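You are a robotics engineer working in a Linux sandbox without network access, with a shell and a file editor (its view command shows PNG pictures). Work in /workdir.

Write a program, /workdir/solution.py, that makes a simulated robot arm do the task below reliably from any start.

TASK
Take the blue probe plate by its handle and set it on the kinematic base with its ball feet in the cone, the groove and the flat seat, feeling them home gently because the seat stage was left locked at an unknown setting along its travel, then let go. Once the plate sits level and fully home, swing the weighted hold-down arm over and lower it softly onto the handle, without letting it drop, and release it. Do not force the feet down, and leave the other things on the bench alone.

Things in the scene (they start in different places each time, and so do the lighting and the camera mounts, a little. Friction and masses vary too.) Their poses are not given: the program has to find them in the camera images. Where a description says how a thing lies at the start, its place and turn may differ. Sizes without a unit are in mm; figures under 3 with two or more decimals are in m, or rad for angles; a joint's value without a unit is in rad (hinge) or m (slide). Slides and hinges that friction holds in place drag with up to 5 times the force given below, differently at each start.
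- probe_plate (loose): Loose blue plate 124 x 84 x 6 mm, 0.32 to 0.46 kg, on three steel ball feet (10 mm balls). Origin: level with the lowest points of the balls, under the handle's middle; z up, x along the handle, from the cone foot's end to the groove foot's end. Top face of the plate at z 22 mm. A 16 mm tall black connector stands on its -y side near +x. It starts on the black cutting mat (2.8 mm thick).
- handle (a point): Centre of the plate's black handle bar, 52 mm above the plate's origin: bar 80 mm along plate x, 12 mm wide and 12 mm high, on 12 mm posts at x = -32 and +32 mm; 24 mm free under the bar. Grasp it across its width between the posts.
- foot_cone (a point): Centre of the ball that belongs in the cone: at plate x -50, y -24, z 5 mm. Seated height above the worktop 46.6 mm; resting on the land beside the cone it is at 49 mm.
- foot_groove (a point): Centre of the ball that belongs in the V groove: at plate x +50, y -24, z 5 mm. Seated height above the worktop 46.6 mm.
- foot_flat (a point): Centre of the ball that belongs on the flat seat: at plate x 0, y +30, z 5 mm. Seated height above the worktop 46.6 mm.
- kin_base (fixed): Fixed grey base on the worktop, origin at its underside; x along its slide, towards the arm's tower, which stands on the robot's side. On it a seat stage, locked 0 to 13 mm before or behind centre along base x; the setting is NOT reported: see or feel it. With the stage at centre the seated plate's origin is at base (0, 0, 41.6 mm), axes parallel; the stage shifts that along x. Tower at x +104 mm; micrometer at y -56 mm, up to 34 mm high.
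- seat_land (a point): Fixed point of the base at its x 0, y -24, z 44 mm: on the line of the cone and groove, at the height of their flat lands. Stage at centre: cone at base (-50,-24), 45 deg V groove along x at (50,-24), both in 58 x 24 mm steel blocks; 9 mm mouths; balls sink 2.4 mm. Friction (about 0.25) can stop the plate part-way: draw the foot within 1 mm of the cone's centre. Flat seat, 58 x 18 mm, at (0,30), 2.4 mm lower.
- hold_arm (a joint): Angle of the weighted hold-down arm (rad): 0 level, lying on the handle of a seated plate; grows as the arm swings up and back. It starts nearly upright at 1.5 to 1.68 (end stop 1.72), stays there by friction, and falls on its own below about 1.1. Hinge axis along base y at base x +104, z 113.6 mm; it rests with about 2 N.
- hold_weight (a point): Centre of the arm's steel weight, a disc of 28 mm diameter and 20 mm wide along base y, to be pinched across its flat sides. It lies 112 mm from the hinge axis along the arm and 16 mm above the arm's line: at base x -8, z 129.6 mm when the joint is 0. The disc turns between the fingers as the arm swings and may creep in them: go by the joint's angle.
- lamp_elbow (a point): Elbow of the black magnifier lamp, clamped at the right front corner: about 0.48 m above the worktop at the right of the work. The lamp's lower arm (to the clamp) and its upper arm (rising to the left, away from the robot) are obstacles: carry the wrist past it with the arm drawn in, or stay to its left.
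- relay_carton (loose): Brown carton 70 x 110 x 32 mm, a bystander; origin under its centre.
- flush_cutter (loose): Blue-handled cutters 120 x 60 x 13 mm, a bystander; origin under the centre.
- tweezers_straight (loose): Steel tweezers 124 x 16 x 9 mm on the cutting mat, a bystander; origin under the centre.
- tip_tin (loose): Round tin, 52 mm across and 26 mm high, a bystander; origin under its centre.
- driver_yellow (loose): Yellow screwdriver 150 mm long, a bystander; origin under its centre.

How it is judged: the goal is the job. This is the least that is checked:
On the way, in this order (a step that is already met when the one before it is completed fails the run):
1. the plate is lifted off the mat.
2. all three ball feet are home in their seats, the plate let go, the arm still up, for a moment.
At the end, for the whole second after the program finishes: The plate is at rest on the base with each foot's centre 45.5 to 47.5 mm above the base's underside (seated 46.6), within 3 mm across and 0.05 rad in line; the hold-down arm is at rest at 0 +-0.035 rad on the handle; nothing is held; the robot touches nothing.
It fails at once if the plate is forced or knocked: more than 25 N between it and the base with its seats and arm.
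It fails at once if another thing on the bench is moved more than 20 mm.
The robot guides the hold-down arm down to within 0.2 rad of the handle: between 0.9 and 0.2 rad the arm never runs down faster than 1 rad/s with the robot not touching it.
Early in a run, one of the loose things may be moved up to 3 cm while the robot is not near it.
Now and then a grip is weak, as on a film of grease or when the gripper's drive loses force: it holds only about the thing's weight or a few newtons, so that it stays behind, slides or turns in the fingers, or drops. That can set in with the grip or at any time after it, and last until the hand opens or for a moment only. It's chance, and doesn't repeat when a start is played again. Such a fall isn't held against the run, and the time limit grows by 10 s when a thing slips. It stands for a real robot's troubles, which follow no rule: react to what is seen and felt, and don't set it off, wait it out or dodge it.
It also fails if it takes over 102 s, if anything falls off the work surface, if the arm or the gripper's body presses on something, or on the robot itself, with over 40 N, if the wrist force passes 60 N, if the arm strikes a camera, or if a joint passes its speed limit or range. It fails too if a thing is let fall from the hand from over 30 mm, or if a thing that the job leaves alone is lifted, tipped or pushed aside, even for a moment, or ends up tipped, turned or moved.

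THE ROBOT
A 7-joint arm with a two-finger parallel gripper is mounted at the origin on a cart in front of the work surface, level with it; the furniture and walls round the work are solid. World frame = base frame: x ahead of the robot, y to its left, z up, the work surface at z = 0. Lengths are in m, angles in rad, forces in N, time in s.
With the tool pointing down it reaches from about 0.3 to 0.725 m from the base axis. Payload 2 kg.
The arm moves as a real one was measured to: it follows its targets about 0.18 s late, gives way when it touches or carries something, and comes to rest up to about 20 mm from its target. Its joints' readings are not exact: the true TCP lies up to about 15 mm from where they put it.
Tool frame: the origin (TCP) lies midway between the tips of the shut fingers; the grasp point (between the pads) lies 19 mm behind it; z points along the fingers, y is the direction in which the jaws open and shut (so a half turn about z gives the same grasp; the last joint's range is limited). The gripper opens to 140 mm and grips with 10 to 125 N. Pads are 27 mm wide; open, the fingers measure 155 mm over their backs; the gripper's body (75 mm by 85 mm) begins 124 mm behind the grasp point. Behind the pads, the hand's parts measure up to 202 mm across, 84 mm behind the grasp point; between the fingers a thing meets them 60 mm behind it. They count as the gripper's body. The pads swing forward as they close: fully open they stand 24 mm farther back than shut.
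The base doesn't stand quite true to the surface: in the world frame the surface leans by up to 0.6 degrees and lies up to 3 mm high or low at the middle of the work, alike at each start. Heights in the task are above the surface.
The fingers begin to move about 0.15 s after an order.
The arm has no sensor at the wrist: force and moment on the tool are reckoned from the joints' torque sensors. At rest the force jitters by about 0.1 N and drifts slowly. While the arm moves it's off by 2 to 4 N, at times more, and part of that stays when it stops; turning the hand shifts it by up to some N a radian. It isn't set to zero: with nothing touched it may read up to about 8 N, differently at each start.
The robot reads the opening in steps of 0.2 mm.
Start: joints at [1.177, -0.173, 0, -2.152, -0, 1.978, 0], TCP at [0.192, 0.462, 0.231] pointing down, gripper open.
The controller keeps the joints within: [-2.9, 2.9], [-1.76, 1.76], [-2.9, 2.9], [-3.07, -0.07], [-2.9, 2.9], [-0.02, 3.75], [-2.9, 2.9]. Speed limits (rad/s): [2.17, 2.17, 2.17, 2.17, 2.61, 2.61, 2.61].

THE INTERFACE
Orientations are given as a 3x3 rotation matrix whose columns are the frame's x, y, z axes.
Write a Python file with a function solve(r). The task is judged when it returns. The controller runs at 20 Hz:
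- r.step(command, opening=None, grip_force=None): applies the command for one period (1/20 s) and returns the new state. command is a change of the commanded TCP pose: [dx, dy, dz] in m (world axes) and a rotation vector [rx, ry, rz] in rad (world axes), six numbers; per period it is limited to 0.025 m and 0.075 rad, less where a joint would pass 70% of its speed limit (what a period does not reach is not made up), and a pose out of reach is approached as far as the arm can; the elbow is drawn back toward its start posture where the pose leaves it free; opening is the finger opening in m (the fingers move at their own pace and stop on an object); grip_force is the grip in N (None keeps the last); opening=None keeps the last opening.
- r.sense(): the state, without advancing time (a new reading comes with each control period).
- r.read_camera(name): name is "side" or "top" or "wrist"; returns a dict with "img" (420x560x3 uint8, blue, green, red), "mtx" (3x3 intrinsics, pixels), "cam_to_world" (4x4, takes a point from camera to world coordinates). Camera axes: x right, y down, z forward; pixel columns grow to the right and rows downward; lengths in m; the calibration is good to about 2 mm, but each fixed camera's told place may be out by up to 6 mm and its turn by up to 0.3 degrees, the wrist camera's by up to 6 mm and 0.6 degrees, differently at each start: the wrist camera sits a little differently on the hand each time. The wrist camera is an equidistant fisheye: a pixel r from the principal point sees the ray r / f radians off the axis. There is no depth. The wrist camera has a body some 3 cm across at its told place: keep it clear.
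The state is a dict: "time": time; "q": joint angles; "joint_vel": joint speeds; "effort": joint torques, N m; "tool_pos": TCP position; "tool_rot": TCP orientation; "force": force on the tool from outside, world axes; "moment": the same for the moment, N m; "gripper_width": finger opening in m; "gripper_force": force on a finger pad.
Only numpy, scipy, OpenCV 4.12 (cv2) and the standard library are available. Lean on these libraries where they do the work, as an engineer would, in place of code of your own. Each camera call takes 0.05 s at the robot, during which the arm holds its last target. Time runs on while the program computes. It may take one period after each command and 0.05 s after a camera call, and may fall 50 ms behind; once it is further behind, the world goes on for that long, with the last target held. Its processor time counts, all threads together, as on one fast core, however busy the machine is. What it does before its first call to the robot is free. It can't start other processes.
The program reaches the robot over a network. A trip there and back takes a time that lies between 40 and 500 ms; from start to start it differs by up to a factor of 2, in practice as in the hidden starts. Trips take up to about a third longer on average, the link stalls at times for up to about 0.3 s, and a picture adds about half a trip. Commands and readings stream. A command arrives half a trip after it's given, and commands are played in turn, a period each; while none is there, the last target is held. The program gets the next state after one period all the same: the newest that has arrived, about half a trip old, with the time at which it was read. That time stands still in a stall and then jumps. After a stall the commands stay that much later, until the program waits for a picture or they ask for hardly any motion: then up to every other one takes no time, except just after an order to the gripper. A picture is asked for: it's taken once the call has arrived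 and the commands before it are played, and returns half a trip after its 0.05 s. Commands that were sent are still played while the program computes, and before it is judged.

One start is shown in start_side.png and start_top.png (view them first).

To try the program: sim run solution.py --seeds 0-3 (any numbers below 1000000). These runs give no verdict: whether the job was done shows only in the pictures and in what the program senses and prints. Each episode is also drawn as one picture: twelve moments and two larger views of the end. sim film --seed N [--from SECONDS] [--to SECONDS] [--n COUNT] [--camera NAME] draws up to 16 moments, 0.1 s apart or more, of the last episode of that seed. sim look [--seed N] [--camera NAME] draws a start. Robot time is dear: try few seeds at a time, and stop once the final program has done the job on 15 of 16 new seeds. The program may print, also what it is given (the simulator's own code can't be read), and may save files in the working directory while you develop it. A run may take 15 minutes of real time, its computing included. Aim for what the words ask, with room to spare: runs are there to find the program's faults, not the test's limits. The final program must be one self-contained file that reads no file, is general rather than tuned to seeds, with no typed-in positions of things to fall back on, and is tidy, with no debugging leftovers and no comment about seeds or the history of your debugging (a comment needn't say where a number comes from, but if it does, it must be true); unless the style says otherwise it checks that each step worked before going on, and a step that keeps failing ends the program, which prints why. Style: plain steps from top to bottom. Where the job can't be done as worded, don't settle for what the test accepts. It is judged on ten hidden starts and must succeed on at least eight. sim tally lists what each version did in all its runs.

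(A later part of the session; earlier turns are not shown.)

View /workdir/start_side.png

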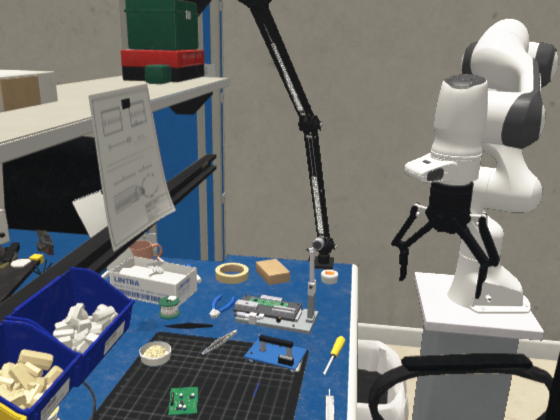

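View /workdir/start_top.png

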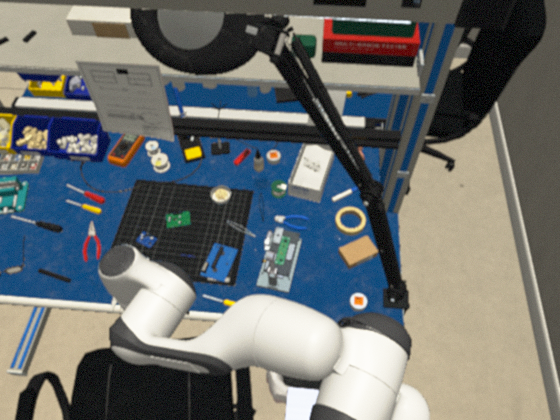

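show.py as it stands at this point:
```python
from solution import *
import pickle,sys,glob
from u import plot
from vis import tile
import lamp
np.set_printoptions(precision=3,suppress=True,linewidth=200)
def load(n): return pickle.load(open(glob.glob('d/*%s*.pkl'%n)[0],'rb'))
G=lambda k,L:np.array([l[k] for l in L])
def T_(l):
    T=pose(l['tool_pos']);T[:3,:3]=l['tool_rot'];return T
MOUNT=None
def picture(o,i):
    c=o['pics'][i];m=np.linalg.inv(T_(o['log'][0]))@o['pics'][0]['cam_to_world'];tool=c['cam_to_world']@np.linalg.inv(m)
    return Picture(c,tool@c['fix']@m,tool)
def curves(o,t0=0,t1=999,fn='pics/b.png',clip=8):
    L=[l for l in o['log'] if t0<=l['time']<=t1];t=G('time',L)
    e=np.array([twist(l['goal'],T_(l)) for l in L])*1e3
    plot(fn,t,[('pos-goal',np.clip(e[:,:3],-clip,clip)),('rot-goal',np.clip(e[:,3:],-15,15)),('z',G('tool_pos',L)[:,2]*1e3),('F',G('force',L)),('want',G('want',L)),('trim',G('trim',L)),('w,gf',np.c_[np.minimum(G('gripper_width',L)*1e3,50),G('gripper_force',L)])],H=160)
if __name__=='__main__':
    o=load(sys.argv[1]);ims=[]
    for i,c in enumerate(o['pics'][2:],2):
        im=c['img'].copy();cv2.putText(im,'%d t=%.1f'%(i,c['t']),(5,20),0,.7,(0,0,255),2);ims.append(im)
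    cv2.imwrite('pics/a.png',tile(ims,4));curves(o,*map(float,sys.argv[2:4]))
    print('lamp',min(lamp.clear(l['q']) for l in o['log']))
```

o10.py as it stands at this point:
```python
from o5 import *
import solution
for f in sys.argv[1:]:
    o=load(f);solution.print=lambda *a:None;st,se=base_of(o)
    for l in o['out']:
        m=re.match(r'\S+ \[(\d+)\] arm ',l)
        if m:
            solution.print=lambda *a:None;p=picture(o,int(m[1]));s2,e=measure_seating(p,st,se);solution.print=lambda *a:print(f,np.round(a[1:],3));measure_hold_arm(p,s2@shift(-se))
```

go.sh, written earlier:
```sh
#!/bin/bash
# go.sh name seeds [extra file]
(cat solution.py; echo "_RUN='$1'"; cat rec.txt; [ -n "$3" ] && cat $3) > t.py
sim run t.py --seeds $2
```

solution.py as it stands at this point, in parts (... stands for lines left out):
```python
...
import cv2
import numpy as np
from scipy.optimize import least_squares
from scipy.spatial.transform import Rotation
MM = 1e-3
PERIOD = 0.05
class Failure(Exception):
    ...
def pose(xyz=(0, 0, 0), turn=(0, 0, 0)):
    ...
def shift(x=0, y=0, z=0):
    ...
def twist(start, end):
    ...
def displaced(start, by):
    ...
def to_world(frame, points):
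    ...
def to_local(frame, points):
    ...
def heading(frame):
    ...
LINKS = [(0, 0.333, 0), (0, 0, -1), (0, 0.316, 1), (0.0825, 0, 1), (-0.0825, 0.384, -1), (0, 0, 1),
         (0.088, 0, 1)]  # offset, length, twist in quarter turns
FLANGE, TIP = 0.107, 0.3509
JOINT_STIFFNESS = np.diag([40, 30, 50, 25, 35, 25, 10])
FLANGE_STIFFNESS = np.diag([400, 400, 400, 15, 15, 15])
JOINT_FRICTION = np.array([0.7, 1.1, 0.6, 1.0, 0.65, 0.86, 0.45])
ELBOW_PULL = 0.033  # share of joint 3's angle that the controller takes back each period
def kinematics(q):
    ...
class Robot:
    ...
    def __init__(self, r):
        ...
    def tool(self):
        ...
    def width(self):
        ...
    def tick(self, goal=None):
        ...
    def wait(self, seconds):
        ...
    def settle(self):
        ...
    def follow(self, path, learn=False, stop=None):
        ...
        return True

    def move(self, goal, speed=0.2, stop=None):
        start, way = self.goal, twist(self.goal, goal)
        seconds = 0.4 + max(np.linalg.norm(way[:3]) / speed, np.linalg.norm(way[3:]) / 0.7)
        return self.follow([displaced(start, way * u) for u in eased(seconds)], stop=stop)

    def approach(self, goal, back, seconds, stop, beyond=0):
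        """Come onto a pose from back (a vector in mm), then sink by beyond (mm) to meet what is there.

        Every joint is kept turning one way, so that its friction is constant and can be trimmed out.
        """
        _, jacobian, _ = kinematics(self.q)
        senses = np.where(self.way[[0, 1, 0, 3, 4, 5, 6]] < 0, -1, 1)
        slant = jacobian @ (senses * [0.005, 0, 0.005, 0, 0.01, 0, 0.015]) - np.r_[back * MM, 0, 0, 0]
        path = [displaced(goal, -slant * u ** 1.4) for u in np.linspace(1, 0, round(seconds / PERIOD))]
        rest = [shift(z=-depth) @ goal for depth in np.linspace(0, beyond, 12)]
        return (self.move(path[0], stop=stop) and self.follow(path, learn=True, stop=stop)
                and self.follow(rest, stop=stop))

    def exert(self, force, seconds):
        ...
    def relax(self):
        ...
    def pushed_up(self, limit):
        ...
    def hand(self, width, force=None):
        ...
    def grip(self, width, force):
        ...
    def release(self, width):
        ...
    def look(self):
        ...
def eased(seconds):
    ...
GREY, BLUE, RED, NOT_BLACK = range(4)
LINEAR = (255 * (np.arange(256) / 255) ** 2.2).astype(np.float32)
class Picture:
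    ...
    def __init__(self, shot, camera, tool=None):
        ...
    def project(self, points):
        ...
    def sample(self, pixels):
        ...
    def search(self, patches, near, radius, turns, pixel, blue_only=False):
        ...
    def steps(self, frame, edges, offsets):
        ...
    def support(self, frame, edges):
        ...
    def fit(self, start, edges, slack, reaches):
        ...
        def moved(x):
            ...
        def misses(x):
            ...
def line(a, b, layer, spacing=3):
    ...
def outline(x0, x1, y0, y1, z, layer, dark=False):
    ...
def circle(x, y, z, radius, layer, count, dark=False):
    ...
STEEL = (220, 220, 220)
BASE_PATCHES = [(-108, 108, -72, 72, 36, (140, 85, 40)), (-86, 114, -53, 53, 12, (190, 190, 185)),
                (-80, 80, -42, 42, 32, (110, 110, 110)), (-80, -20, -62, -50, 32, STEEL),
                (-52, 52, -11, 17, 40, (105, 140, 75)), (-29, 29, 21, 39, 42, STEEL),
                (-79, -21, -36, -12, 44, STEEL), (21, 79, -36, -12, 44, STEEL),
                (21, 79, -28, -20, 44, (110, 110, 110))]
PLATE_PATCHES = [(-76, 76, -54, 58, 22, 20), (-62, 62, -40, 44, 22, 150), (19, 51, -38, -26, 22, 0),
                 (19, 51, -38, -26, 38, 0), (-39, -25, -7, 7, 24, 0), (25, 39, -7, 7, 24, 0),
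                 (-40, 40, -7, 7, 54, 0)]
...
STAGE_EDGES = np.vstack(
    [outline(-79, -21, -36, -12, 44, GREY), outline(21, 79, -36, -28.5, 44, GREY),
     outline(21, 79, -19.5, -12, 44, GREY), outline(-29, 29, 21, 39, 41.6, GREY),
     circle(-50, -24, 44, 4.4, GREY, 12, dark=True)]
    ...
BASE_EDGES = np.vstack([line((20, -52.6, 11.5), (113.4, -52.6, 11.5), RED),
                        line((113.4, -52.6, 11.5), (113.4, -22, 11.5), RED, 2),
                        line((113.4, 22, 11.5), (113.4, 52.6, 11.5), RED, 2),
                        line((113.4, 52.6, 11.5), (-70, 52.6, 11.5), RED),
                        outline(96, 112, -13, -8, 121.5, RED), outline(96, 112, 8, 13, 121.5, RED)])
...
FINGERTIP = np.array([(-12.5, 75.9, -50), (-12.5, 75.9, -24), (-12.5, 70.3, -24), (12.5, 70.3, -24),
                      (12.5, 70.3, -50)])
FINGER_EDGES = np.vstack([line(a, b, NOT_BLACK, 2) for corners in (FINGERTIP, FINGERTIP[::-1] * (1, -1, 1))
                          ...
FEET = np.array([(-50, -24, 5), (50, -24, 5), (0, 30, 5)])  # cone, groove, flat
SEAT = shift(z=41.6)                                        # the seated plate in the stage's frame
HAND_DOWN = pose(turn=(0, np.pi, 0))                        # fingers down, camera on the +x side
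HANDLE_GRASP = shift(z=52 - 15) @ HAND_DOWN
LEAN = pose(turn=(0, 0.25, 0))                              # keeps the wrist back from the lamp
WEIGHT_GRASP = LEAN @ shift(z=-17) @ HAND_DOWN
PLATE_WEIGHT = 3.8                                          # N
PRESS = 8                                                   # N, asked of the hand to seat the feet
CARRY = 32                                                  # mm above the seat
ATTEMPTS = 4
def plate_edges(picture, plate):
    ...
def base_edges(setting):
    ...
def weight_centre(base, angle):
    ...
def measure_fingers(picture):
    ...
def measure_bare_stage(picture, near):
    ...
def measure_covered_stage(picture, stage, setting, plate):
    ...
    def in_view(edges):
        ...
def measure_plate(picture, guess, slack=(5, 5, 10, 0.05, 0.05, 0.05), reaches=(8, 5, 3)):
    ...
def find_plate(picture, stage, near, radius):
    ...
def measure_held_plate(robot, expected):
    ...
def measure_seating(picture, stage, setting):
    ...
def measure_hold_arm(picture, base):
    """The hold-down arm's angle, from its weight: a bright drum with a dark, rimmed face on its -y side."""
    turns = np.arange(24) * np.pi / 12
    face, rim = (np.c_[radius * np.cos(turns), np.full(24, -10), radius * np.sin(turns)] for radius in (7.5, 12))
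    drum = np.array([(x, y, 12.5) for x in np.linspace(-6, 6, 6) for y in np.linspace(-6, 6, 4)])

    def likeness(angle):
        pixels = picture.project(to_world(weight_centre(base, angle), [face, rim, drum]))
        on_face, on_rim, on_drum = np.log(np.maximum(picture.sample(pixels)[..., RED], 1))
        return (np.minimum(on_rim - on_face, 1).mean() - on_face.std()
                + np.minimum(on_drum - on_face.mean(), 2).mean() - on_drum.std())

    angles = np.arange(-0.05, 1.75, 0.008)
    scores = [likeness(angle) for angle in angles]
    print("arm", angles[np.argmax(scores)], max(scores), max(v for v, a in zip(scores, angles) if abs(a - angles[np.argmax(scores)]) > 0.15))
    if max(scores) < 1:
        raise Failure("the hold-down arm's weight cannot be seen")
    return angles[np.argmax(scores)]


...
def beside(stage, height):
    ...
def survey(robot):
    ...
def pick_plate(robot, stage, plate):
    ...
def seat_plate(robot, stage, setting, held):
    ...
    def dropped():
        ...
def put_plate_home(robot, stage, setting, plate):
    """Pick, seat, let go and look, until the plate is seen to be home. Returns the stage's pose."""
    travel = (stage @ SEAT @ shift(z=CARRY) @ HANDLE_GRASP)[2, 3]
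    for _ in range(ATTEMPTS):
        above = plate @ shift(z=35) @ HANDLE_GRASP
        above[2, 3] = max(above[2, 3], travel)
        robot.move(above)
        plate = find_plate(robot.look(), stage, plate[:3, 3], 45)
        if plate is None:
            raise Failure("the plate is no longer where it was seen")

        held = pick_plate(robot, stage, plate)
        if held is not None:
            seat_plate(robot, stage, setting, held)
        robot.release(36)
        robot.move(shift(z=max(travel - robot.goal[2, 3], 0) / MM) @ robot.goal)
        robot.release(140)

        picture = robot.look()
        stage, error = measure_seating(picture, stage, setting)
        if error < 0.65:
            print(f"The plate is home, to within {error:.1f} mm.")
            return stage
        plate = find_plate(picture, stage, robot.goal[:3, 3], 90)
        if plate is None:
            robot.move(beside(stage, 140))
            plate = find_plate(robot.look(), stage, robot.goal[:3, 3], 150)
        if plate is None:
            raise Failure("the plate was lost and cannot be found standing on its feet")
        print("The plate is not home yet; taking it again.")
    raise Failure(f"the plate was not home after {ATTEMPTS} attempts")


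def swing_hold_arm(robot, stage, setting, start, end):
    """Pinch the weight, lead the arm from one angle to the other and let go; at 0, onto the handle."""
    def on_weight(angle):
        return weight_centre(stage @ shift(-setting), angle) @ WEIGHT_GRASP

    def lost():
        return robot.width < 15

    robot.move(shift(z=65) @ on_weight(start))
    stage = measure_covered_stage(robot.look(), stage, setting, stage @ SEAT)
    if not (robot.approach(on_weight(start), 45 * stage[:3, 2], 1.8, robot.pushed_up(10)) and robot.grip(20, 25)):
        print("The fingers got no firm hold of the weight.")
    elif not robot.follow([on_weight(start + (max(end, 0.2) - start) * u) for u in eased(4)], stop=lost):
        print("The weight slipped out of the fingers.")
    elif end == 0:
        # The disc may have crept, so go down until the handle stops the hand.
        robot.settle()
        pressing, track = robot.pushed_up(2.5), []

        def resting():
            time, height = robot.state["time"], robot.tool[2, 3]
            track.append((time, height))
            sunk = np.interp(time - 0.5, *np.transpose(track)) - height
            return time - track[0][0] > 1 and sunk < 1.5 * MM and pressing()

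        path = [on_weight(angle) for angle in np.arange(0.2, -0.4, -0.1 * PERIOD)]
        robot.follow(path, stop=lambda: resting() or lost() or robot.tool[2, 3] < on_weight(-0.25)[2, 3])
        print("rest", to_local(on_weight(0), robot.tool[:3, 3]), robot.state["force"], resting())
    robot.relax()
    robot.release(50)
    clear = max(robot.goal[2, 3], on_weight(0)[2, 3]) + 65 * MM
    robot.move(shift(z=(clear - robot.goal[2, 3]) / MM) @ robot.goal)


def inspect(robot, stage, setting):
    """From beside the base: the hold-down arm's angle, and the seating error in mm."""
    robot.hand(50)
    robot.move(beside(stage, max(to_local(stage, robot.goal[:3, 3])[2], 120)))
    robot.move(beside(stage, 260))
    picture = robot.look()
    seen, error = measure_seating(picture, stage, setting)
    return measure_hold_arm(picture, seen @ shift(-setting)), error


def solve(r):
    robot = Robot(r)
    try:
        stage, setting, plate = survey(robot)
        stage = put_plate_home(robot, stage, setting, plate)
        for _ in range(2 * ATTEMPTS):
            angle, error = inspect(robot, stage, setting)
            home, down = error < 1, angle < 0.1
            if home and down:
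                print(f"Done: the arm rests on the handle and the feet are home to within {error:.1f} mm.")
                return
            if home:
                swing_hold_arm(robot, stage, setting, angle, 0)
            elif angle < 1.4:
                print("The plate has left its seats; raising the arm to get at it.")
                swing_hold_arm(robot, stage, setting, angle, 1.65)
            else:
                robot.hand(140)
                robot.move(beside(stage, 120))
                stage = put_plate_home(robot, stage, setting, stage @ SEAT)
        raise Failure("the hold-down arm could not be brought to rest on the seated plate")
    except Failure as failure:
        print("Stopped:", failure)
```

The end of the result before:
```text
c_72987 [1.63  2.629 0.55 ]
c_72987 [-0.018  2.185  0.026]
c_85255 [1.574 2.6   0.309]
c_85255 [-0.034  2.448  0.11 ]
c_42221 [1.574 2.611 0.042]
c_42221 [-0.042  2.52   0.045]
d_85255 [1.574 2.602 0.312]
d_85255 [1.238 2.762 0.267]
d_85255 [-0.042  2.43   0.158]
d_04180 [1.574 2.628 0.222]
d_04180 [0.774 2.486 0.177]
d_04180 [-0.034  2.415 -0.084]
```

```bash
cd /workdir; sed -i "s/del plan\['arm'\]; _st\['k'\]=10; _st\['w'\]=.023/del plan['arm']; _st['k']=plan.get('k',10); _st['w']=plan.get('w',.023)/" x2.txt
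(cat x2.txt; echo "_PLANS={0.172:dict(arm=40),0.235:dict(carry=85),0.196:dict(arm=30,k=24,w=.03)}") > x3.txt; ./go.sh e 2-4 x3.txt | grep -v "draw \|stage under\|fingers \["
```

```text
seed 2: ran (75.41 s, 0.87 s of it while the program computed)
  peaks (forces smoothed over 0.04 s; joint_speed as a share of its limit): {'wrist_N': 12.68, 'joint_speed': 0.5}
  printed:
    4.1 [2] stage [557.953 237.088   5.577] [-0.007  0.011  2.893] 2.750 0.904
    4.2 [2] plate [559.355 421.416   5.855] [-0.02   0.013  2.55 ] 0.875
    8.5 [4] stage [559.753 234.51    2.745] [-0.007  0.018  2.895] 1.917 0.943
    8.5 [4] PLAN {'carry': 85}
    11.0 [5] plate [552.669 420.771   5.505] [-0.021  0.005  2.549] 0.858
    14.0 [5] grasp miss [-0.017  0.882  1.887  1.859  1.497 -0.365]
    15.0 [5] The fingers got no firm hold of the handle.
    17.8 [6] plate [553.327 421.153   5.536] [-0.022  0.012  2.544] 0.849
    17.8 [6] The plate is not home yet; taking it again.
    18.9 [7] plate [553.555 420.997   5.336] [-0.022  0.012  2.543] 0.841
    21.9 [7] grasp miss [-0.1   -0.195  2.613  1.231  0.242 -0.397]
    25.0 [8] held [  0.312   0.683  -0.256  -2.905 -11.709  -2.88 ] 0.453 10.200 40.422
    26.3 [8] DROP
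    28.1 [9] held [-18.57   -0.562  47.335  53.093 217.522  -7.937] 0.069 0.000 0.000
    28.1 [9] The plate slipped out of the fingers on the way.
    30.5 [10] plate [572.524 266.161  29.272] [0.07  0.054 2.675] 0.810
    30.5 [10] The plate is not home yet; taking it again.
    32.7 [11] plate [570.619 266.046  29.798] [0.069 0.056 2.679] 0.823
    35.5 [11] grasp miss [ 0.765 -0.898  2.392 -0.545 -1.034  0.136]
    38.4 [12] held [-0.321  0.489  0.157 -6.755  4.606 -9.611] 0.461 10.400 40.415
    40.3 [13] held [  1.473   1.369  -7.843  21.979 -21.923   3.522] 0.474 9.800 43.407
    44.5 [13] touch [[-0.0, -0.7, -0.8], [-0.0, -0.6, -0.8], [-0.1, -0.7, -0.8]] [-2.725 -3.635 -4.884]
    50.9 [14] feet [[-0.05, -0.26], [-0.05, 0.08]] [-0.3 -1.4 -1.5] 0.841
    50.9 [14] The plate is home, to within 0.3 mm.
    54.5 [15] feet [[0.05, 0.18], [0.05, -0.04]] [-0.7 -0.7 -1.7] 0.901
    54.6 [15] arm 1.630 2.6207871 0.57668984
    69.2 [16] rest [ 7.195 -0.603  5.453] [-2.017 -2.81   6.356] True
    74.0 [17] feet [[0.11, 0.14], [0.11, -0.26]] [-0.6 -1.  -1.7] 0.724
    74.0 [17] arm -0.018 2.276274 0.051035404
    74.0 [17] Done: the arm rests on the handle and the feet are home to within 0.3 mm.
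    saved e_72987
seed 3: ran (50.58 s, 0.68 s of it while the program computed)
  peaks (forces smoothed over 0.04 s; joint_speed as a share of its limit): {'wrist_N': 10.37, 'joint_speed': 0.42}
  printed:
    3.7 [2] stage [541.314 195.457   9.493] [ 0.007  0.005 -3.141] -11.917 0.853
    3.8 [2] plate [579.828 392.677   9.725] [ 0.002  0.017 -3.139] 0.879
    7.6 [4] stage [546.537 195.863   3.509] [ 0.006  0.02  -3.138] -10.500 0.964
    7.6 [4] PLAN {'arm': 30, 'k': 24, 'w': 0.03}
    10.1 [5] plate [577.447 395.831   4.696] [ 0.     0.025 -3.139] 0.884
    13.2 [5] grasp miss [ 0.503  0.081  1.763  0.199 -0.355  0.151]
    16.5 [6] held [-0.565  0.348 -0.391  3.482 -5.6    2.186] 0.470 10.200 40.644
    19.2 [7] held [ 0.548  0.148 -1.082  1.316 -9.239  2.173] 0.457 10.200 40.633
    23.4 [7] touch [[-0.5, -0.4, -0.5], [-0.5, -0.3, -0.7], [-0.5, -0.4, -0.6]] [ 2.028 -1.158 -1.436]
    29.5 [8] feet [[-0.13, 0.1], [-0.13, -0.03]] [-0.9 -0.7 -0.9] 0.845
    29.5 [8] The plate is home, to within 0.2 mm.
    32.6 [9] feet [[-0.09, 0.17], [-0.1, -0.22]] [-2.  -1.8 -2.2] 0.922
    32.6 [9] arm 1.574 2.5890744 0.32511112
    42.2 [10] DROP ARM
    45.0 [10] rest [ -0.249  -1.738 -21.306] [-4.909 -1.252  7.605] True
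    49.2 [11] feet [[0.05, 0.19], [0.05, -0.4]] [-2.  -2.4 -2.4] 0.754
    49.2 [11] arm -0.034 2.4553216 0.09006518
    49.2 [11] Done: the arm rests on the handle and the feet are home to within 0.4 mm.
    saved e_85255
seed 4: ran (56.31 s, 0.62 s of it while the program computed)
  peaks (forces smoothed over 0.04 s; joint_speed as a share of its limit): {'wrist_N': 10.59, 'joint_speed': 0.48}
  printed:
    3.8 [2] stage [572.926 173.284   2.638] [-0.001  0.012  2.897] 2.583 0.889
    3.9 [2] plate [569.593 393.791   2.931] [-0.003  0.024  3.122] 0.879
    8.0 [4] stage [578.171 171.979   4.073] [0.004 0.02  2.901] 2.333 0.936
    8.0 [4] PLAN {'arm': 40}
    10.4 [5] plate [567.849 395.306   5.932] [-0.003  0.018  3.126] 0.875
    13.5 [5] grasp miss [ 0.505 -0.147  0.83  -0.529 -0.883 -0.127]
    16.5 [6] held [ -0.446   0.558  -0.225   0.769 -13.877   4.991] 0.487 10.200 40.569
    19.2 [7] held [-0.068 -0.083 -0.149 -0.888  7.936  0.907] 0.509 10.200 40.542
    23.5 [7] touch [[0.3, 0.0, 0.2], [0.3, 0.0, 0.2], [0.3, 0.0, 0.2]] [-2.787  5.329 -1.112]
    29.5 [8] feet [[0.11, -0.05], [0.11, 0.05]] [0.6 0.2 0.2] 0.879
    29.5 [8] The plate is home, to within 0.1 mm.
    33.1 [9] feet [[0.24, -0.07], [0.24, -0.12]] [-0.3 -0.8 -0.8] 0.927
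    33.1 [9] arm 1.574 2.625217 0.1932987
    42.4 [10] DROP ARM
    50.3 [10] rest [17.76  -2.068 27.624] [4.701 2.4   4.502] False
    54.9 [11] feet [[0.12, 0.2], [0.12, -0.32]] [-1.1 -1.  -1.2] 0.728
    54.9 [11] arm 0.062 2.5631514 -0.05443275
    54.9 [11] Done: the arm rests on the handle and the feet are home to within 0.3 mm.
    saved e_04180
seed 2 drawn, picture: /workdir/pics/film_15_2.png
seed 3 drawn, picture: /workdir/pics/film_15_3.png
seed 4 drawn, picture: /workdir/pics/film_15_4.png
3 run
```

```bash
cd /workdir; sim film --seed 4 --from 41 --to 53 --n 12 --camera wrist; python3 -c "
from show import *
a=load('e_04180');b=load('e_85255');curves(a,38,54,clip=40)
cv2.imwrite('pics/a.png',tile([cv2.resize(o['pics'][11]['img'][120:280,110:270],None,fx=5,fy=5,interpolation=cv2.INTER_CUBIC) for o in (a,b)],2))"
```

View /workdir/pics/a.png

View /workdir/pics/b.png

```text
picture: /workdir/pics/part_0_4.png
```

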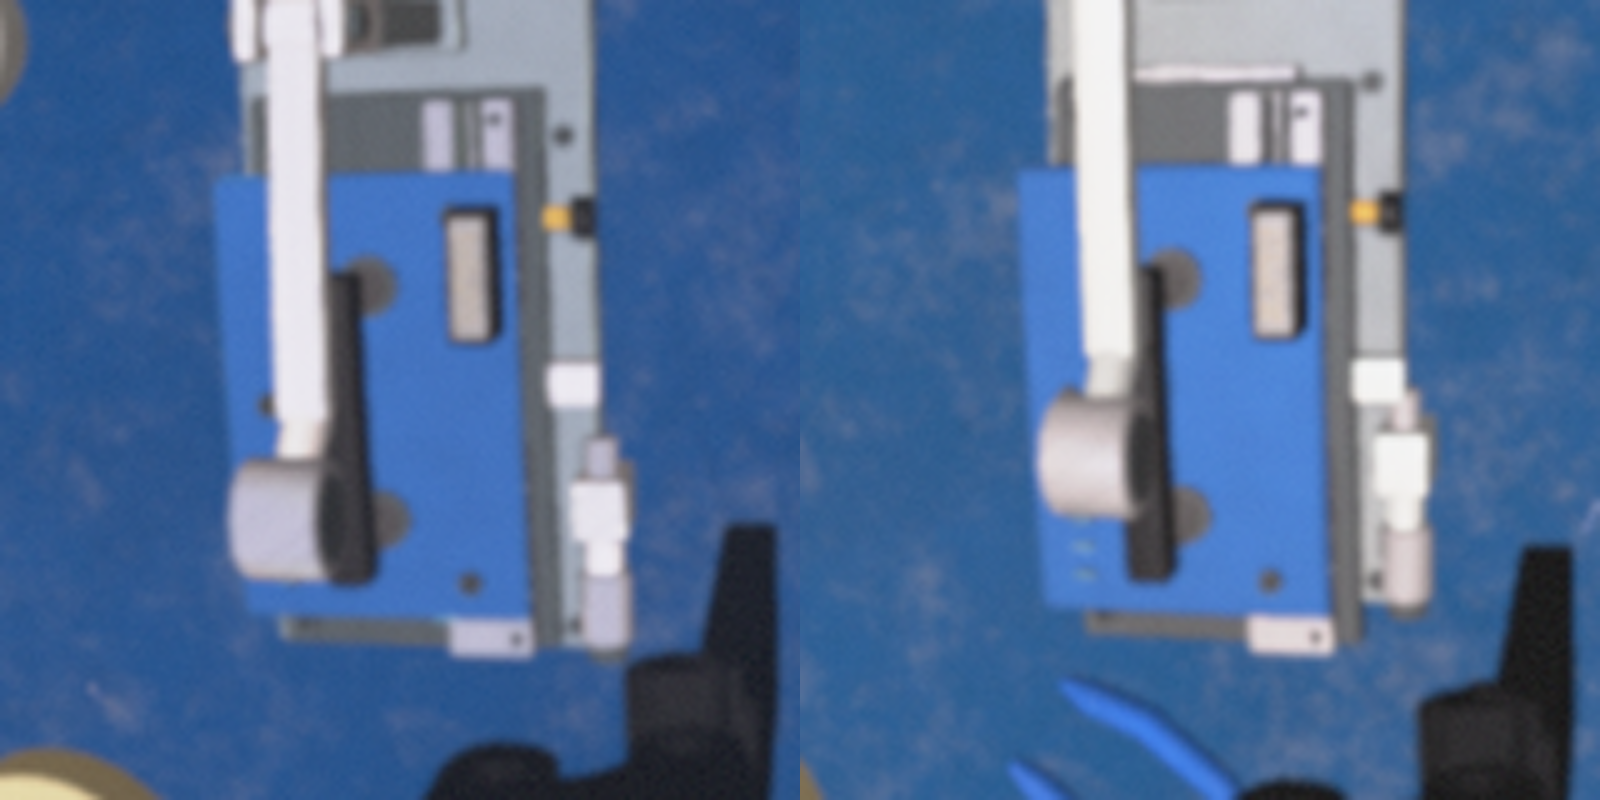

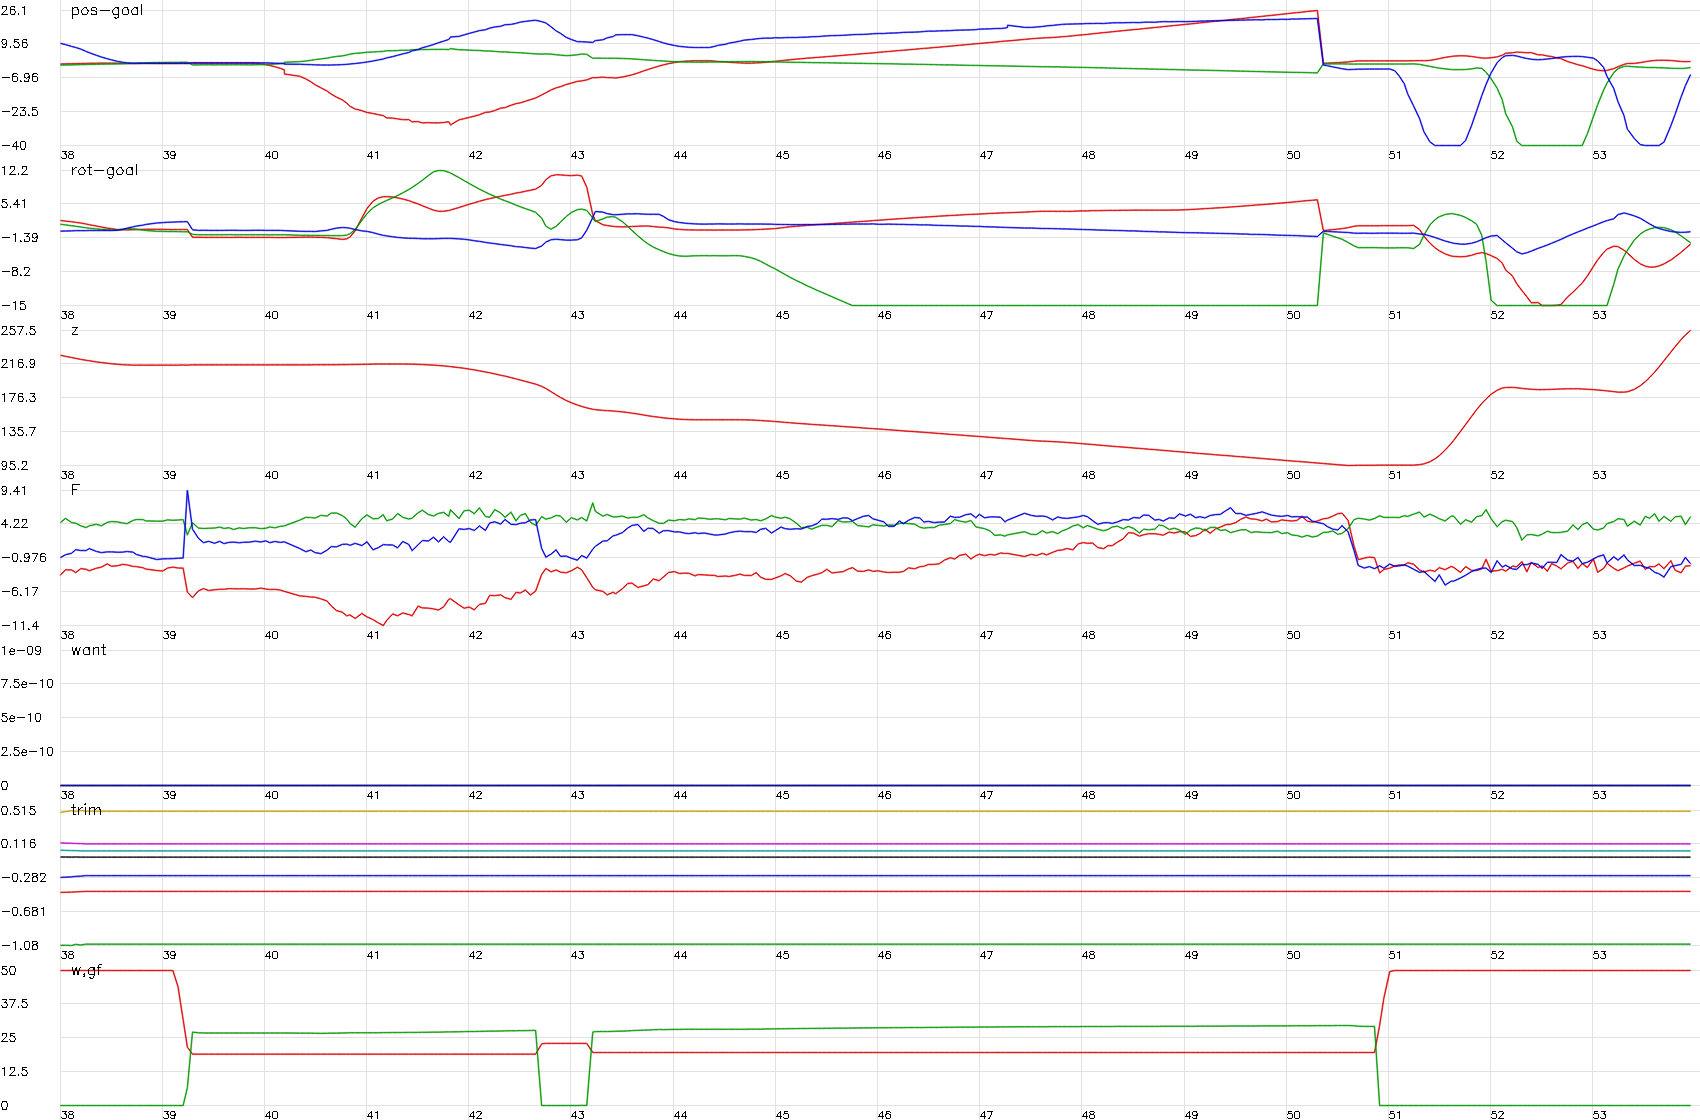

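View /workdir/pics/part_0_4.png

```bash
cd /workdir; sim film --seed 4 --from 50 --to 56.3 --n 4 --camera side
```

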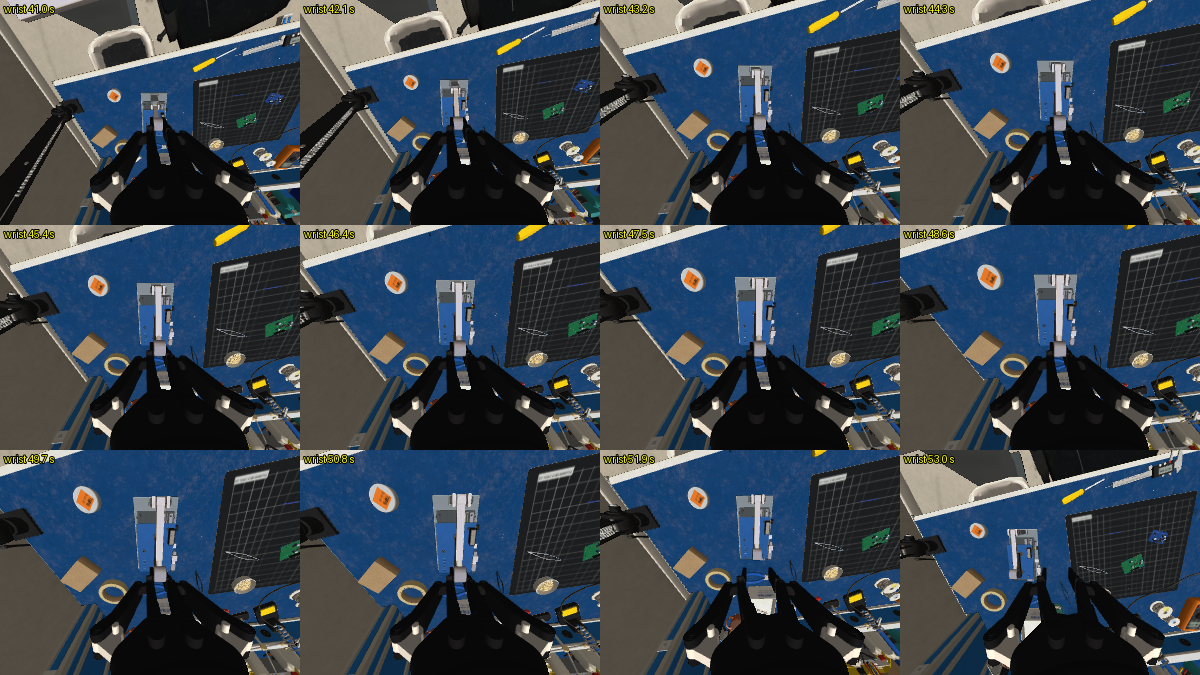

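```text
picture: /workdir/pics/part_1_4.png
```

```bash
cd /workdir; python3 - <<'E'
s=open('solution.py').read()
def rep(a,b):
    global s
    assert s.count(a)==1,a
    s=s.replace(a,b)
def block(a,b,new):
    global s
    i=s.index(a);j=s.index(b,i);s=s[:i]+new+s[j:]
rep("np.full(24, -10)","np.full(24, -11)")
rep("np.arange(-0.05, 1.75, 0.008)","np.arange(-0.08, 1.75, 0.008)")
block("def swing_hold_arm","def inspect",'''def lower_onto_handle(robot, on_weight, angle):
    """Lead the weight on down until the handle stops the hand. Returns whether it did."""
    robot.settle()
    pressing, track = robot.pushed_up(2.5), []

    def resting():
        time, height = robot.state["time"], robot.tool[2, 3]
        track.append((time, height))
        sunk = np.interp(time - 0.5, *np.transpose(track)) - height
        return time - track[0][0] > 1 and sunk < 1.5 * MM and pressing()

    # The disc may have crept in the fingers, so the path runs on past the level arm.
    path = [on_weight(a) for a in np.arange(angle, -0.4, -0.1 * PERIOD)]
    lowest = on_weight(-0.25)[2, 3]
    robot.follow(path, stop=lambda: resting() or robot.width < 15 or robot.tool[2, 3] < lowest)
    print("rest", to_local(on_weight(0), robot.tool[:3, 3]), robot.state["force"], resting())
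    return resting() and robot.width > 15


def swing_hold_arm(robot, stage, setting, start, end):
    """Pinch the weight, lead the arm to an angle and let go. Returns whether the handle was felt."""
    def on_weight(angle):
        return weight_centre(stage @ shift(-setting), angle) @ WEIGHT_GRASP

    robot.move(shift(z=65) @ on_weight(start))
    stage = measure_covered_stage(robot.look(), stage, setting, stage @ SEAT)
    pause = end if end > 0 else min(start, 0.2)
    swing = [on_weight(start + (pause - start) * u) for u in eased(0.5 + 2.5 * abs(pause - start))]
    felt = False
    if not (robot.approach(on_weight(start), 45 * stage[:3, 2], 1.8, robot.pushed_up(10)) and robot.grip(20, 25)):
        print("The fingers got no firm hold of the weight.")
    elif not robot.follow(swing, stop=lambda: robot.width < 15):
        print("The weight slipped out of the fingers.")
    elif end == 0:
        felt = lower_onto_handle(robot, on_weight, pause)
        if not felt:
            print("The handle was not felt under the arm.")
    robot.relax()
    robot.release(50)
    robot.rise_to(max(robot.goal[2, 3], on_weight(0)[2, 3]) + 65 * MM)
    return felt


''')
rep("        robot.move(shift(z=max(travel - robot.goal[2, 3], 0) / MM) @ robot.goal)\n","        robot.rise_to(travel)\n")
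rep('''    def approach(self''','''    def rise_to(self, height):
        self.move(pose((0, 0, max(height - self.goal[2, 3], 0))) @ self.goal)

    def approach(self''')
rep('''        for _ in range(2 * ATTEMPTS):''','''        felt = False
        for _ in range(2 * ATTEMPTS):''')
rep("home, down = error < 1, angle < 0.1","home, down = error < 1, angle < (0.05 if felt else 0.02)")
rep("                swing_hold_arm(robot, stage, setting, angle, 0)","                felt = swing_hold_arm(robot, stage, setting, angle, 0)")
rep("                swing_hold_arm(robot, stage, setting, angle, 1.65)","                felt = swing_hold_arm(robot, stage, setting, angle, 1.65)")
open('solution.py','w').write(s)
E
python3 o10.py c_72987 c_85255 c_42221 d_85255 d_04180 e_72987 e_85255 e_04180
python3 -c "
from show import *
L=load('e_72987')['log'];print([(round(l['time'],1),round(l['gripper_width']*1e3,1),round(l['gripper_force'],1)) for l in L if 14<l['time']<15.3][::2])"
```

```text
c_72987 [1.616 2.375 0.518]
c_72987 [-0.008  2.224  0.023]
c_85255 [1.568 2.499 0.273]
c_85255 [-0.008  2.44   0.178]
c_42221 [1.56  2.623 0.213]
c_42221 [-0.008  2.509  0.18 ]
d_85255 [1.568 2.488 0.272]
d_85255 [1.248 2.488 0.215]
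d_85255 [-0.008  2.405  0.163]
d_04180 [1.56  2.575 0.192]
d_04180 [0.8   2.455 0.206]
d_04180 [-0.     2.403 -0.058]
e_72987 [1.624 2.374 0.532]
e_72987 [0.008 2.286 0.032]
e_85255 [1.568 2.459 0.283]
e_85255 [-0.008  2.425  0.109]
e_04180 [1.56  2.549 0.184]
e_04180 [0.088 2.56  0.688]
[(14.0, 36.0, 0.0), (14.1, 36.0, 0.0), (14.2, 36.0, 0.0), (14.3, 35.0, 0.0), (14.4, 10.2, 40.9), (14.5, 10.2, 41.1), (14.6, 10.2, 41.1), (14.7, 11.4, 15.1), (14.8, 11.4, 13.5), (14.9, 11.4, 13.4), (15.0, 11.4, 13.4), (15.1, 11.4, 13.4), (15.2, 11.4, 13.4)]
```

```bash
cd /workdir; ./go.sh f 6-13 | grep -v "draw \|stage \|fingers \[\|grasp miss\|drawn\|printed\|\] plate \["
```

```text
seed 6: ran (98.92 s, 1.01 s of it while the program computed)
  peaks (forces smoothed over 0.04 s; joint_speed as a share of its limit): {'wrist_N': 11.77, 'joint_speed': 0.49}
    14.9 [5] The fingers got no firm hold of the handle.
    17.6 [6] The plate is not home yet; taking it again.
    25.3 [8] held [-0.844 -0.279  0.337  3.347  1.073  0.477] 0.435 10.200 40.692
    28.1 [9] held [  1.298   0.536  -3.032   5.782 -20.03    5.146] 0.431 10.200 40.682
    32.4 [9] touch [[-0.3, -0.4, -0.2], [-0.3, -0.4, -0.3], [-0.3, -0.4, -0.3]] [-0.797 -1.217 -0.104]
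    38.9 [10] feet [[0.23, -0.1], [0.23, -0.09]] [-0.7 -1.  -1. ] 0.879
    38.9 [10] The plate is home, to within 0.2 mm.
    42.2 [11] feet [[0.9, 0.28], [0.9, -0.26]] [-4.1 -4.3 -5. ] 0.909
    42.2 [11] arm 1.600 2.4969811 -0.016012475
    58.0 [12] rest [ 6.971 -1.827 10.335] [ 2.286 -2.9   11.445] True
    62.5 [13] feet [[0.83, 0.83], [0.82, 0.25]] [-11.7 -13.1 -13.6] 0.681
    62.5 [13] arm -0.056 1.9002255 -0.0949661
    62.5 [13] The plate has left its seats; raising the arm to get at it.
    78.0 [15] feet [[0.17, 0.27], [0.17, -0.29]] [-2.  -2.5 -2.9] 0.905
    78.0 [15] arm 1.488 2.4826875 0.017474577
    92.8 [16] rest [ 5.717 -1.516  8.242] [ 2.188 -2.618 11.113] True
    97.4 [17] feet [[0.4, 0.22], [0.4, -0.26]] [-5.2 -6.2 -6.3] 0.677
    97.4 [17] arm -0.008 2.4182408 -0.08512149
    97.4 [17] Done: the arm rests on the handle and the feet are home to within 0.5 mm.
    saved f_20323
seed 7: ran (53.38 s, 0.69 s of it while the program computed)
  peaks (forces smoothed over 0.04 s; joint_speed as a share of its limit): {'wrist_N': 9.8, 'joint_speed': 0.46}
    16.5 [6] held [-0.882 -0.106 -0.298  2.622 -2.486  5.423] 0.487 10.200 40.669
    19.2 [7] held [ 0.345  0.098 -0.724 -0.041 -9.504 -1.416] 0.509 10.200 40.673
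    23.5 [7] touch [[0.3, 0.1, 0.5], [0.3, 0.1, 0.6], [0.3, 0.1, 0.5]] [-0.505 -5.42  -0.149]
    29.6 [8] feet [[0.08, 0.07], [0.08, 0.09]] [0.3 0.7 0.4] 0.871
    29.6 [8] The plate is home, to within 0.1 mm.
    32.7 [9] feet [[0.3, -0.0], [0.3, -0.14]] [-0.8 -1.5 -1.2] 0.918
    32.7 [9] arm 1.656 2.632178 0.092699066
    47.8 [10] rest [ 8.143 -0.453  9.819] [-0.435 -5.835 10.623] True
    51.9 [11] feet [[0.36, 0.04], [0.36, -0.28]] [-1.2 -1.9 -1.5] 0.797
    51.9 [11] arm -0.008 2.4469323 0.08327016
    51.9 [11] Done: the arm rests on the handle and the feet are home to within 0.4 mm.
    saved f_19268
seed 8: ran (99.98 s, 1.12 s of it while the program computed)
  peaks (forces smoothed over 0.04 s; joint_speed as a share of its limit): {'wrist_N': 10.35, 'joint_speed': 0.4}
    16.3 [6] held [  0.777  -0.169  -6.361  -7.998 -42.377  -5.916] 0.470 9.800 43.156
    16.3 [6] The plate slid in the fingers; setting it down for a new grip.
    22.6 [7] The plate is not home yet; taking it again.
    28.7 [8] The plate slipped out of the fingers as it was lifted.
    31.2 [9] The plate is not home yet; taking it again.
    38.6 [11] held [-0.186  0.819  0.282 -2.177 -9.296 -2.573] 0.448 10.200 40.587
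    41.5 [12] held [  0.96    0.878  -2.518  12.049 -13.762   2.277] 0.431 10.200 40.564
    45.8 [12] touch [[-0.0, -0.1, -1.0], [-0.0, -0.1, -1.0], [-0.0, -0.1, -1.0]] [-4.045  6.331  0.478]
    52.2 [13] feet [[0.16, 0.18], [0.16, -0.13]] [-0.9 -2.8 -2.1] 0.832
    52.2 [13] The plate is home, to within 0.2 mm.
    55.4 [14] feet [[0.92, 0.55], [0.92, -0.11]] [-5.4 -6.1 -6.6] 0.897
    55.4 [14] arm 1.560 2.4895866 0.12711145
    64.1 [16] held [ -0.007   0.13   -1.432   1.826 -10.197   1.727] 0.418 10.400 40.517
    65.5 [17] held [  0.19    0.096   0.03    2.576 -10.256  -0.449] 0.418 10.400 40.524
    69.7 [17] touch [[-0.5, -0.3, -0.9], [-0.5, -0.2, -1.0], [-0.6, -0.2, -1.0]] [-3.034  5.734 -0.255]
    75.9 [18] feet [[0.12, 0.06], [0.12, -0.1]] [-1.5 -2.6 -2.4] 0.828
    75.9 [18] The plate is home, to within 0.1 mm.
    79.0 [19] feet [[0.87, 0.41], [0.87, -0.12]] [-6.1 -6.8 -7.3] 0.909
    79.0 [19] arm 1.560 2.4214313 0.11828849
    94.0 [20] rest [ 6.786 -0.965  7.802] [-2.686  5.684  9.828] True
    98.5 [21] feet [[0.48, 0.59], [0.48, -0.14]] [-5.3 -7.2 -6.6] 0.720
    98.5 [21] arm -0.008 2.431166 0.044258013
    98.5 [21] Done: the arm rests on the handle and the feet are home to within 0.8 mm.
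    saved f_93055
seed 9: ran (53.94 s, 0.74 s of it while the program computed)
  peaks (forces smoothed over 0.04 s; joint_speed as a share of its limit): {'wrist_N': 10.74, 'joint_speed': 0.45}
    16.3 [6] held [-0.021 -0.334  0.046  2.824 -5.987  0.658] 0.491 10.200 40.544
    19.2 [7] held [ 0.364  0.279 -1.128  2.575 -8.832  0.492] 0.487 10.200 40.542
    23.5 [7] touch [[-0.3, -0.1, 0.1], [-0.3, -0.1, -0.0], [-0.3, -0.1, 0.0]] [-4.981 -2.032 -2.73 ]
    29.8 [8] feet [[-0.08, 0.01], [-0.08, 0.01]] [-0.2 -0.5 -0.4] 0.879
    29.8 [8] The plate is home, to within 0.1 mm.
    32.8 [9] feet [[0.01, 0.1], [0.01, -0.18]] [-1.6 -2.2 -2.1] 0.922
    32.9 [9] arm 1.656 2.498247 -0.11984175
    48.2 [10] rest [ 8.112 -1.453  8.27 ] [-3.529 -5.019  8.636] True
    52.5 [11] feet [[0.07, 0.34], [0.07, -0.28]] [-2.5 -3.6 -3.1] 0.789
    52.5 [11] arm 0.008 2.43582 -0.15909433
    52.5 [11] Done: the arm rests on the handle and the feet are home to within 0.3 mm.
    saved f_44978
seed 10: ran (55.73 s, 0.76 s of it while the program computed)
  peaks (forces smoothed over 0.04 s; joint_speed as a share of its limit): {'wrist_N': 12.37, 'joint_speed': 0.44}
    17.8 [6] held [  0.485   0.265  -1.023  -4.751 -11.164   0.498] 0.483 10.200 40.561
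    20.6 [7] held [ 0.052 -0.297  0.278 -5.818 -1.182  1.12 ] 0.491 10.200 40.541
    24.9 [7] touch [[-0.3, 0.1, 0.3], [-0.3, 0.1, 0.2], [-0.3, 0.1, 0.2]] [2.4   6.433 2.155]
    31.4 [8] feet [[-0.03, 0.11], [-0.03, 0.0]] [-0.4 -0.4 -0.4] 0.879
    31.4 [8] The plate is home, to within 0.1 mm.
    34.7 [9] feet [[0.05, 0.13], [0.05, -0.15]] [-1.9 -2.2 -2.2] 0.927
    34.7 [9] arm 1.520 2.4978607 0.5644098
    49.4 [10] rest [ 7.36  -1.674  6.641] [ 2.93   4.774 13.049] True
    54.2 [11] feet [[-0.13, 0.41], [-0.13, -0.27]] [-2.1 -2.4 -1.9] 0.776
    54.3 [11] arm -0.000 2.2489476 -0.010851927
    54.3 [11] Done: the arm rests on the handle and the feet are home to within 0.4 mm.
    saved f_90384
seed 11: ran (55.54 s, 0.63 s of it while the program computed)
  peaks (forces smoothed over 0.04 s; joint_speed as a share of its limit): {'wrist_N': 9.16, 'joint_speed': 0.43}
    17.3 [6] held [ -0.162   0.729   0.358   5.293 -13.091  -1.27 ] 0.444 10.200 40.381
    20.6 [7] held [  0.735  -0.017  -1.256  -2.583 -10.267  -0.195] 0.453 10.200 40.388
    24.8 [7] touch [[-0.8, -0.1, 0.2], [-0.8, -0.1, 0.1], [-0.8, -0.1, 0.1]] [-5.481  4.044 -3.109]
    31.1 [8] feet [[-0.21, -0.11], [-0.21, 0.03]] [-0.6 -1.  -1.4] 0.841
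    31.1 [8] The plate is home, to within 0.2 mm.
    34.3 [9] feet [[0.17, -0.32], [0.17, -0.22]] [-1.2 -1.3 -2.1] 0.914
    34.3 [9] arm 1.672 2.3780117 0.9136579
    49.4 [10] rest [6.357 0.795 6.904] [-5.681  3.731  6.413] True
    54.1 [11] feet [[0.13, -0.24], [0.13, -0.42]] [-1.4 -1.1 -1.9] 0.776
    54.1 [11] arm -0.000 2.1508932 -0.08486983
    54.1 [11] Done: the arm rests on the handle and the feet are home to within 0.4 mm.
    saved f_74820
seed 12: ran (54.78 s, 0.78 s of it while the program computed)
  peaks (forces smoothed over 0.04 s; joint_speed as a share of its limit): {'wrist_N': 9.95, 'joint_speed': 0.55}
    17.0 [6] held [-0.6    0.565  0.156  0.224 -6.922 -1.5  ] 0.478 10.200 40.563
    19.4 [7] held [  0.916   0.382  -2.299   2.244 -22.08    1.884] 0.474 10.200 40.563
    23.6 [7] touch [[-0.2, -0.3, -0.3], [-0.2, -0.2, -0.4], [-0.2, -0.3, -0.3]] [ 1.11   5.257 -2.358]
    30.0 [8] feet [[0.1, 0.02], [0.1, -0.06]] [-0.3 -0.4 -0.5] 0.884
    30.0 [8] The plate is home, to within 0.1 mm.
    33.7 [9] feet [[0.17, 0.05], [0.17, -0.13]] [-1.2 -2.  -2.1] 0.909
    33.8 [9] arm 1.536 2.508195 0.19735178
    48.3 [10] rest [ 6.886 -2.109  7.259] [2.119 4.011 8.845] True
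    53.4 [11] feet [[0.1, 0.21], [0.1, -0.36]] [-1.2 -1.9 -1.8] 0.741
    53.4 [11] arm -0.000 2.4925563 0.22525634
    53.4 [11] Done: the arm rests on the handle and the feet are home to within 0.4 mm.
    saved f_82872
seed 13: ran (55.86 s, 0.56 s of it while the program computed)
  peaks (forces smoothed over 0.04 s; joint_speed as a share of its limit): {'wrist_N': 12.35, 'joint_speed': 0.49}
    17.3 [6] held [-0.141  0.597  0.429  2.322  5.559  3.285] 0.448 10.400 40.555
    20.0 [7] held [-0.131  0.014 -0.05   0.901  7.762 -0.407] 0.474 10.400 40.558
    24.3 [7] touch [[-0.4, -0.2, -0.4], [-0.4, -0.2, -0.5], [-0.4, -0.2, -0.4]] [ 0.821  8.975 -0.859]
    30.7 [8] feet [[-0.01, -0.04], [-0.01, -0.06]] [-0.6 -0.9 -0.8] 0.849
    30.7 [8] The plate is home, to within 0.1 mm.
    34.4 [9] feet [[0.03, 0.17], [0.03, -0.23]] [-2.4 -2.9 -3.1] 0.922
    34.5 [9] arm 1.664 2.6497102 0.19687961
    49.6 [10] rest [ 7.798 -0.559  6.733] [ 1.715  6.826 11.767] True
    54.4 [11] feet [[0.16, 0.31], [0.16, -0.21]] [-1.2 -1.9 -1.7] 0.780
    54.4 [11] arm -0.000 2.4504025 -0.022559047
    54.4 [11] Done: the arm rests on the handle and the feet are home to within 0.4 mm.
    saved f_96678
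8 run
```

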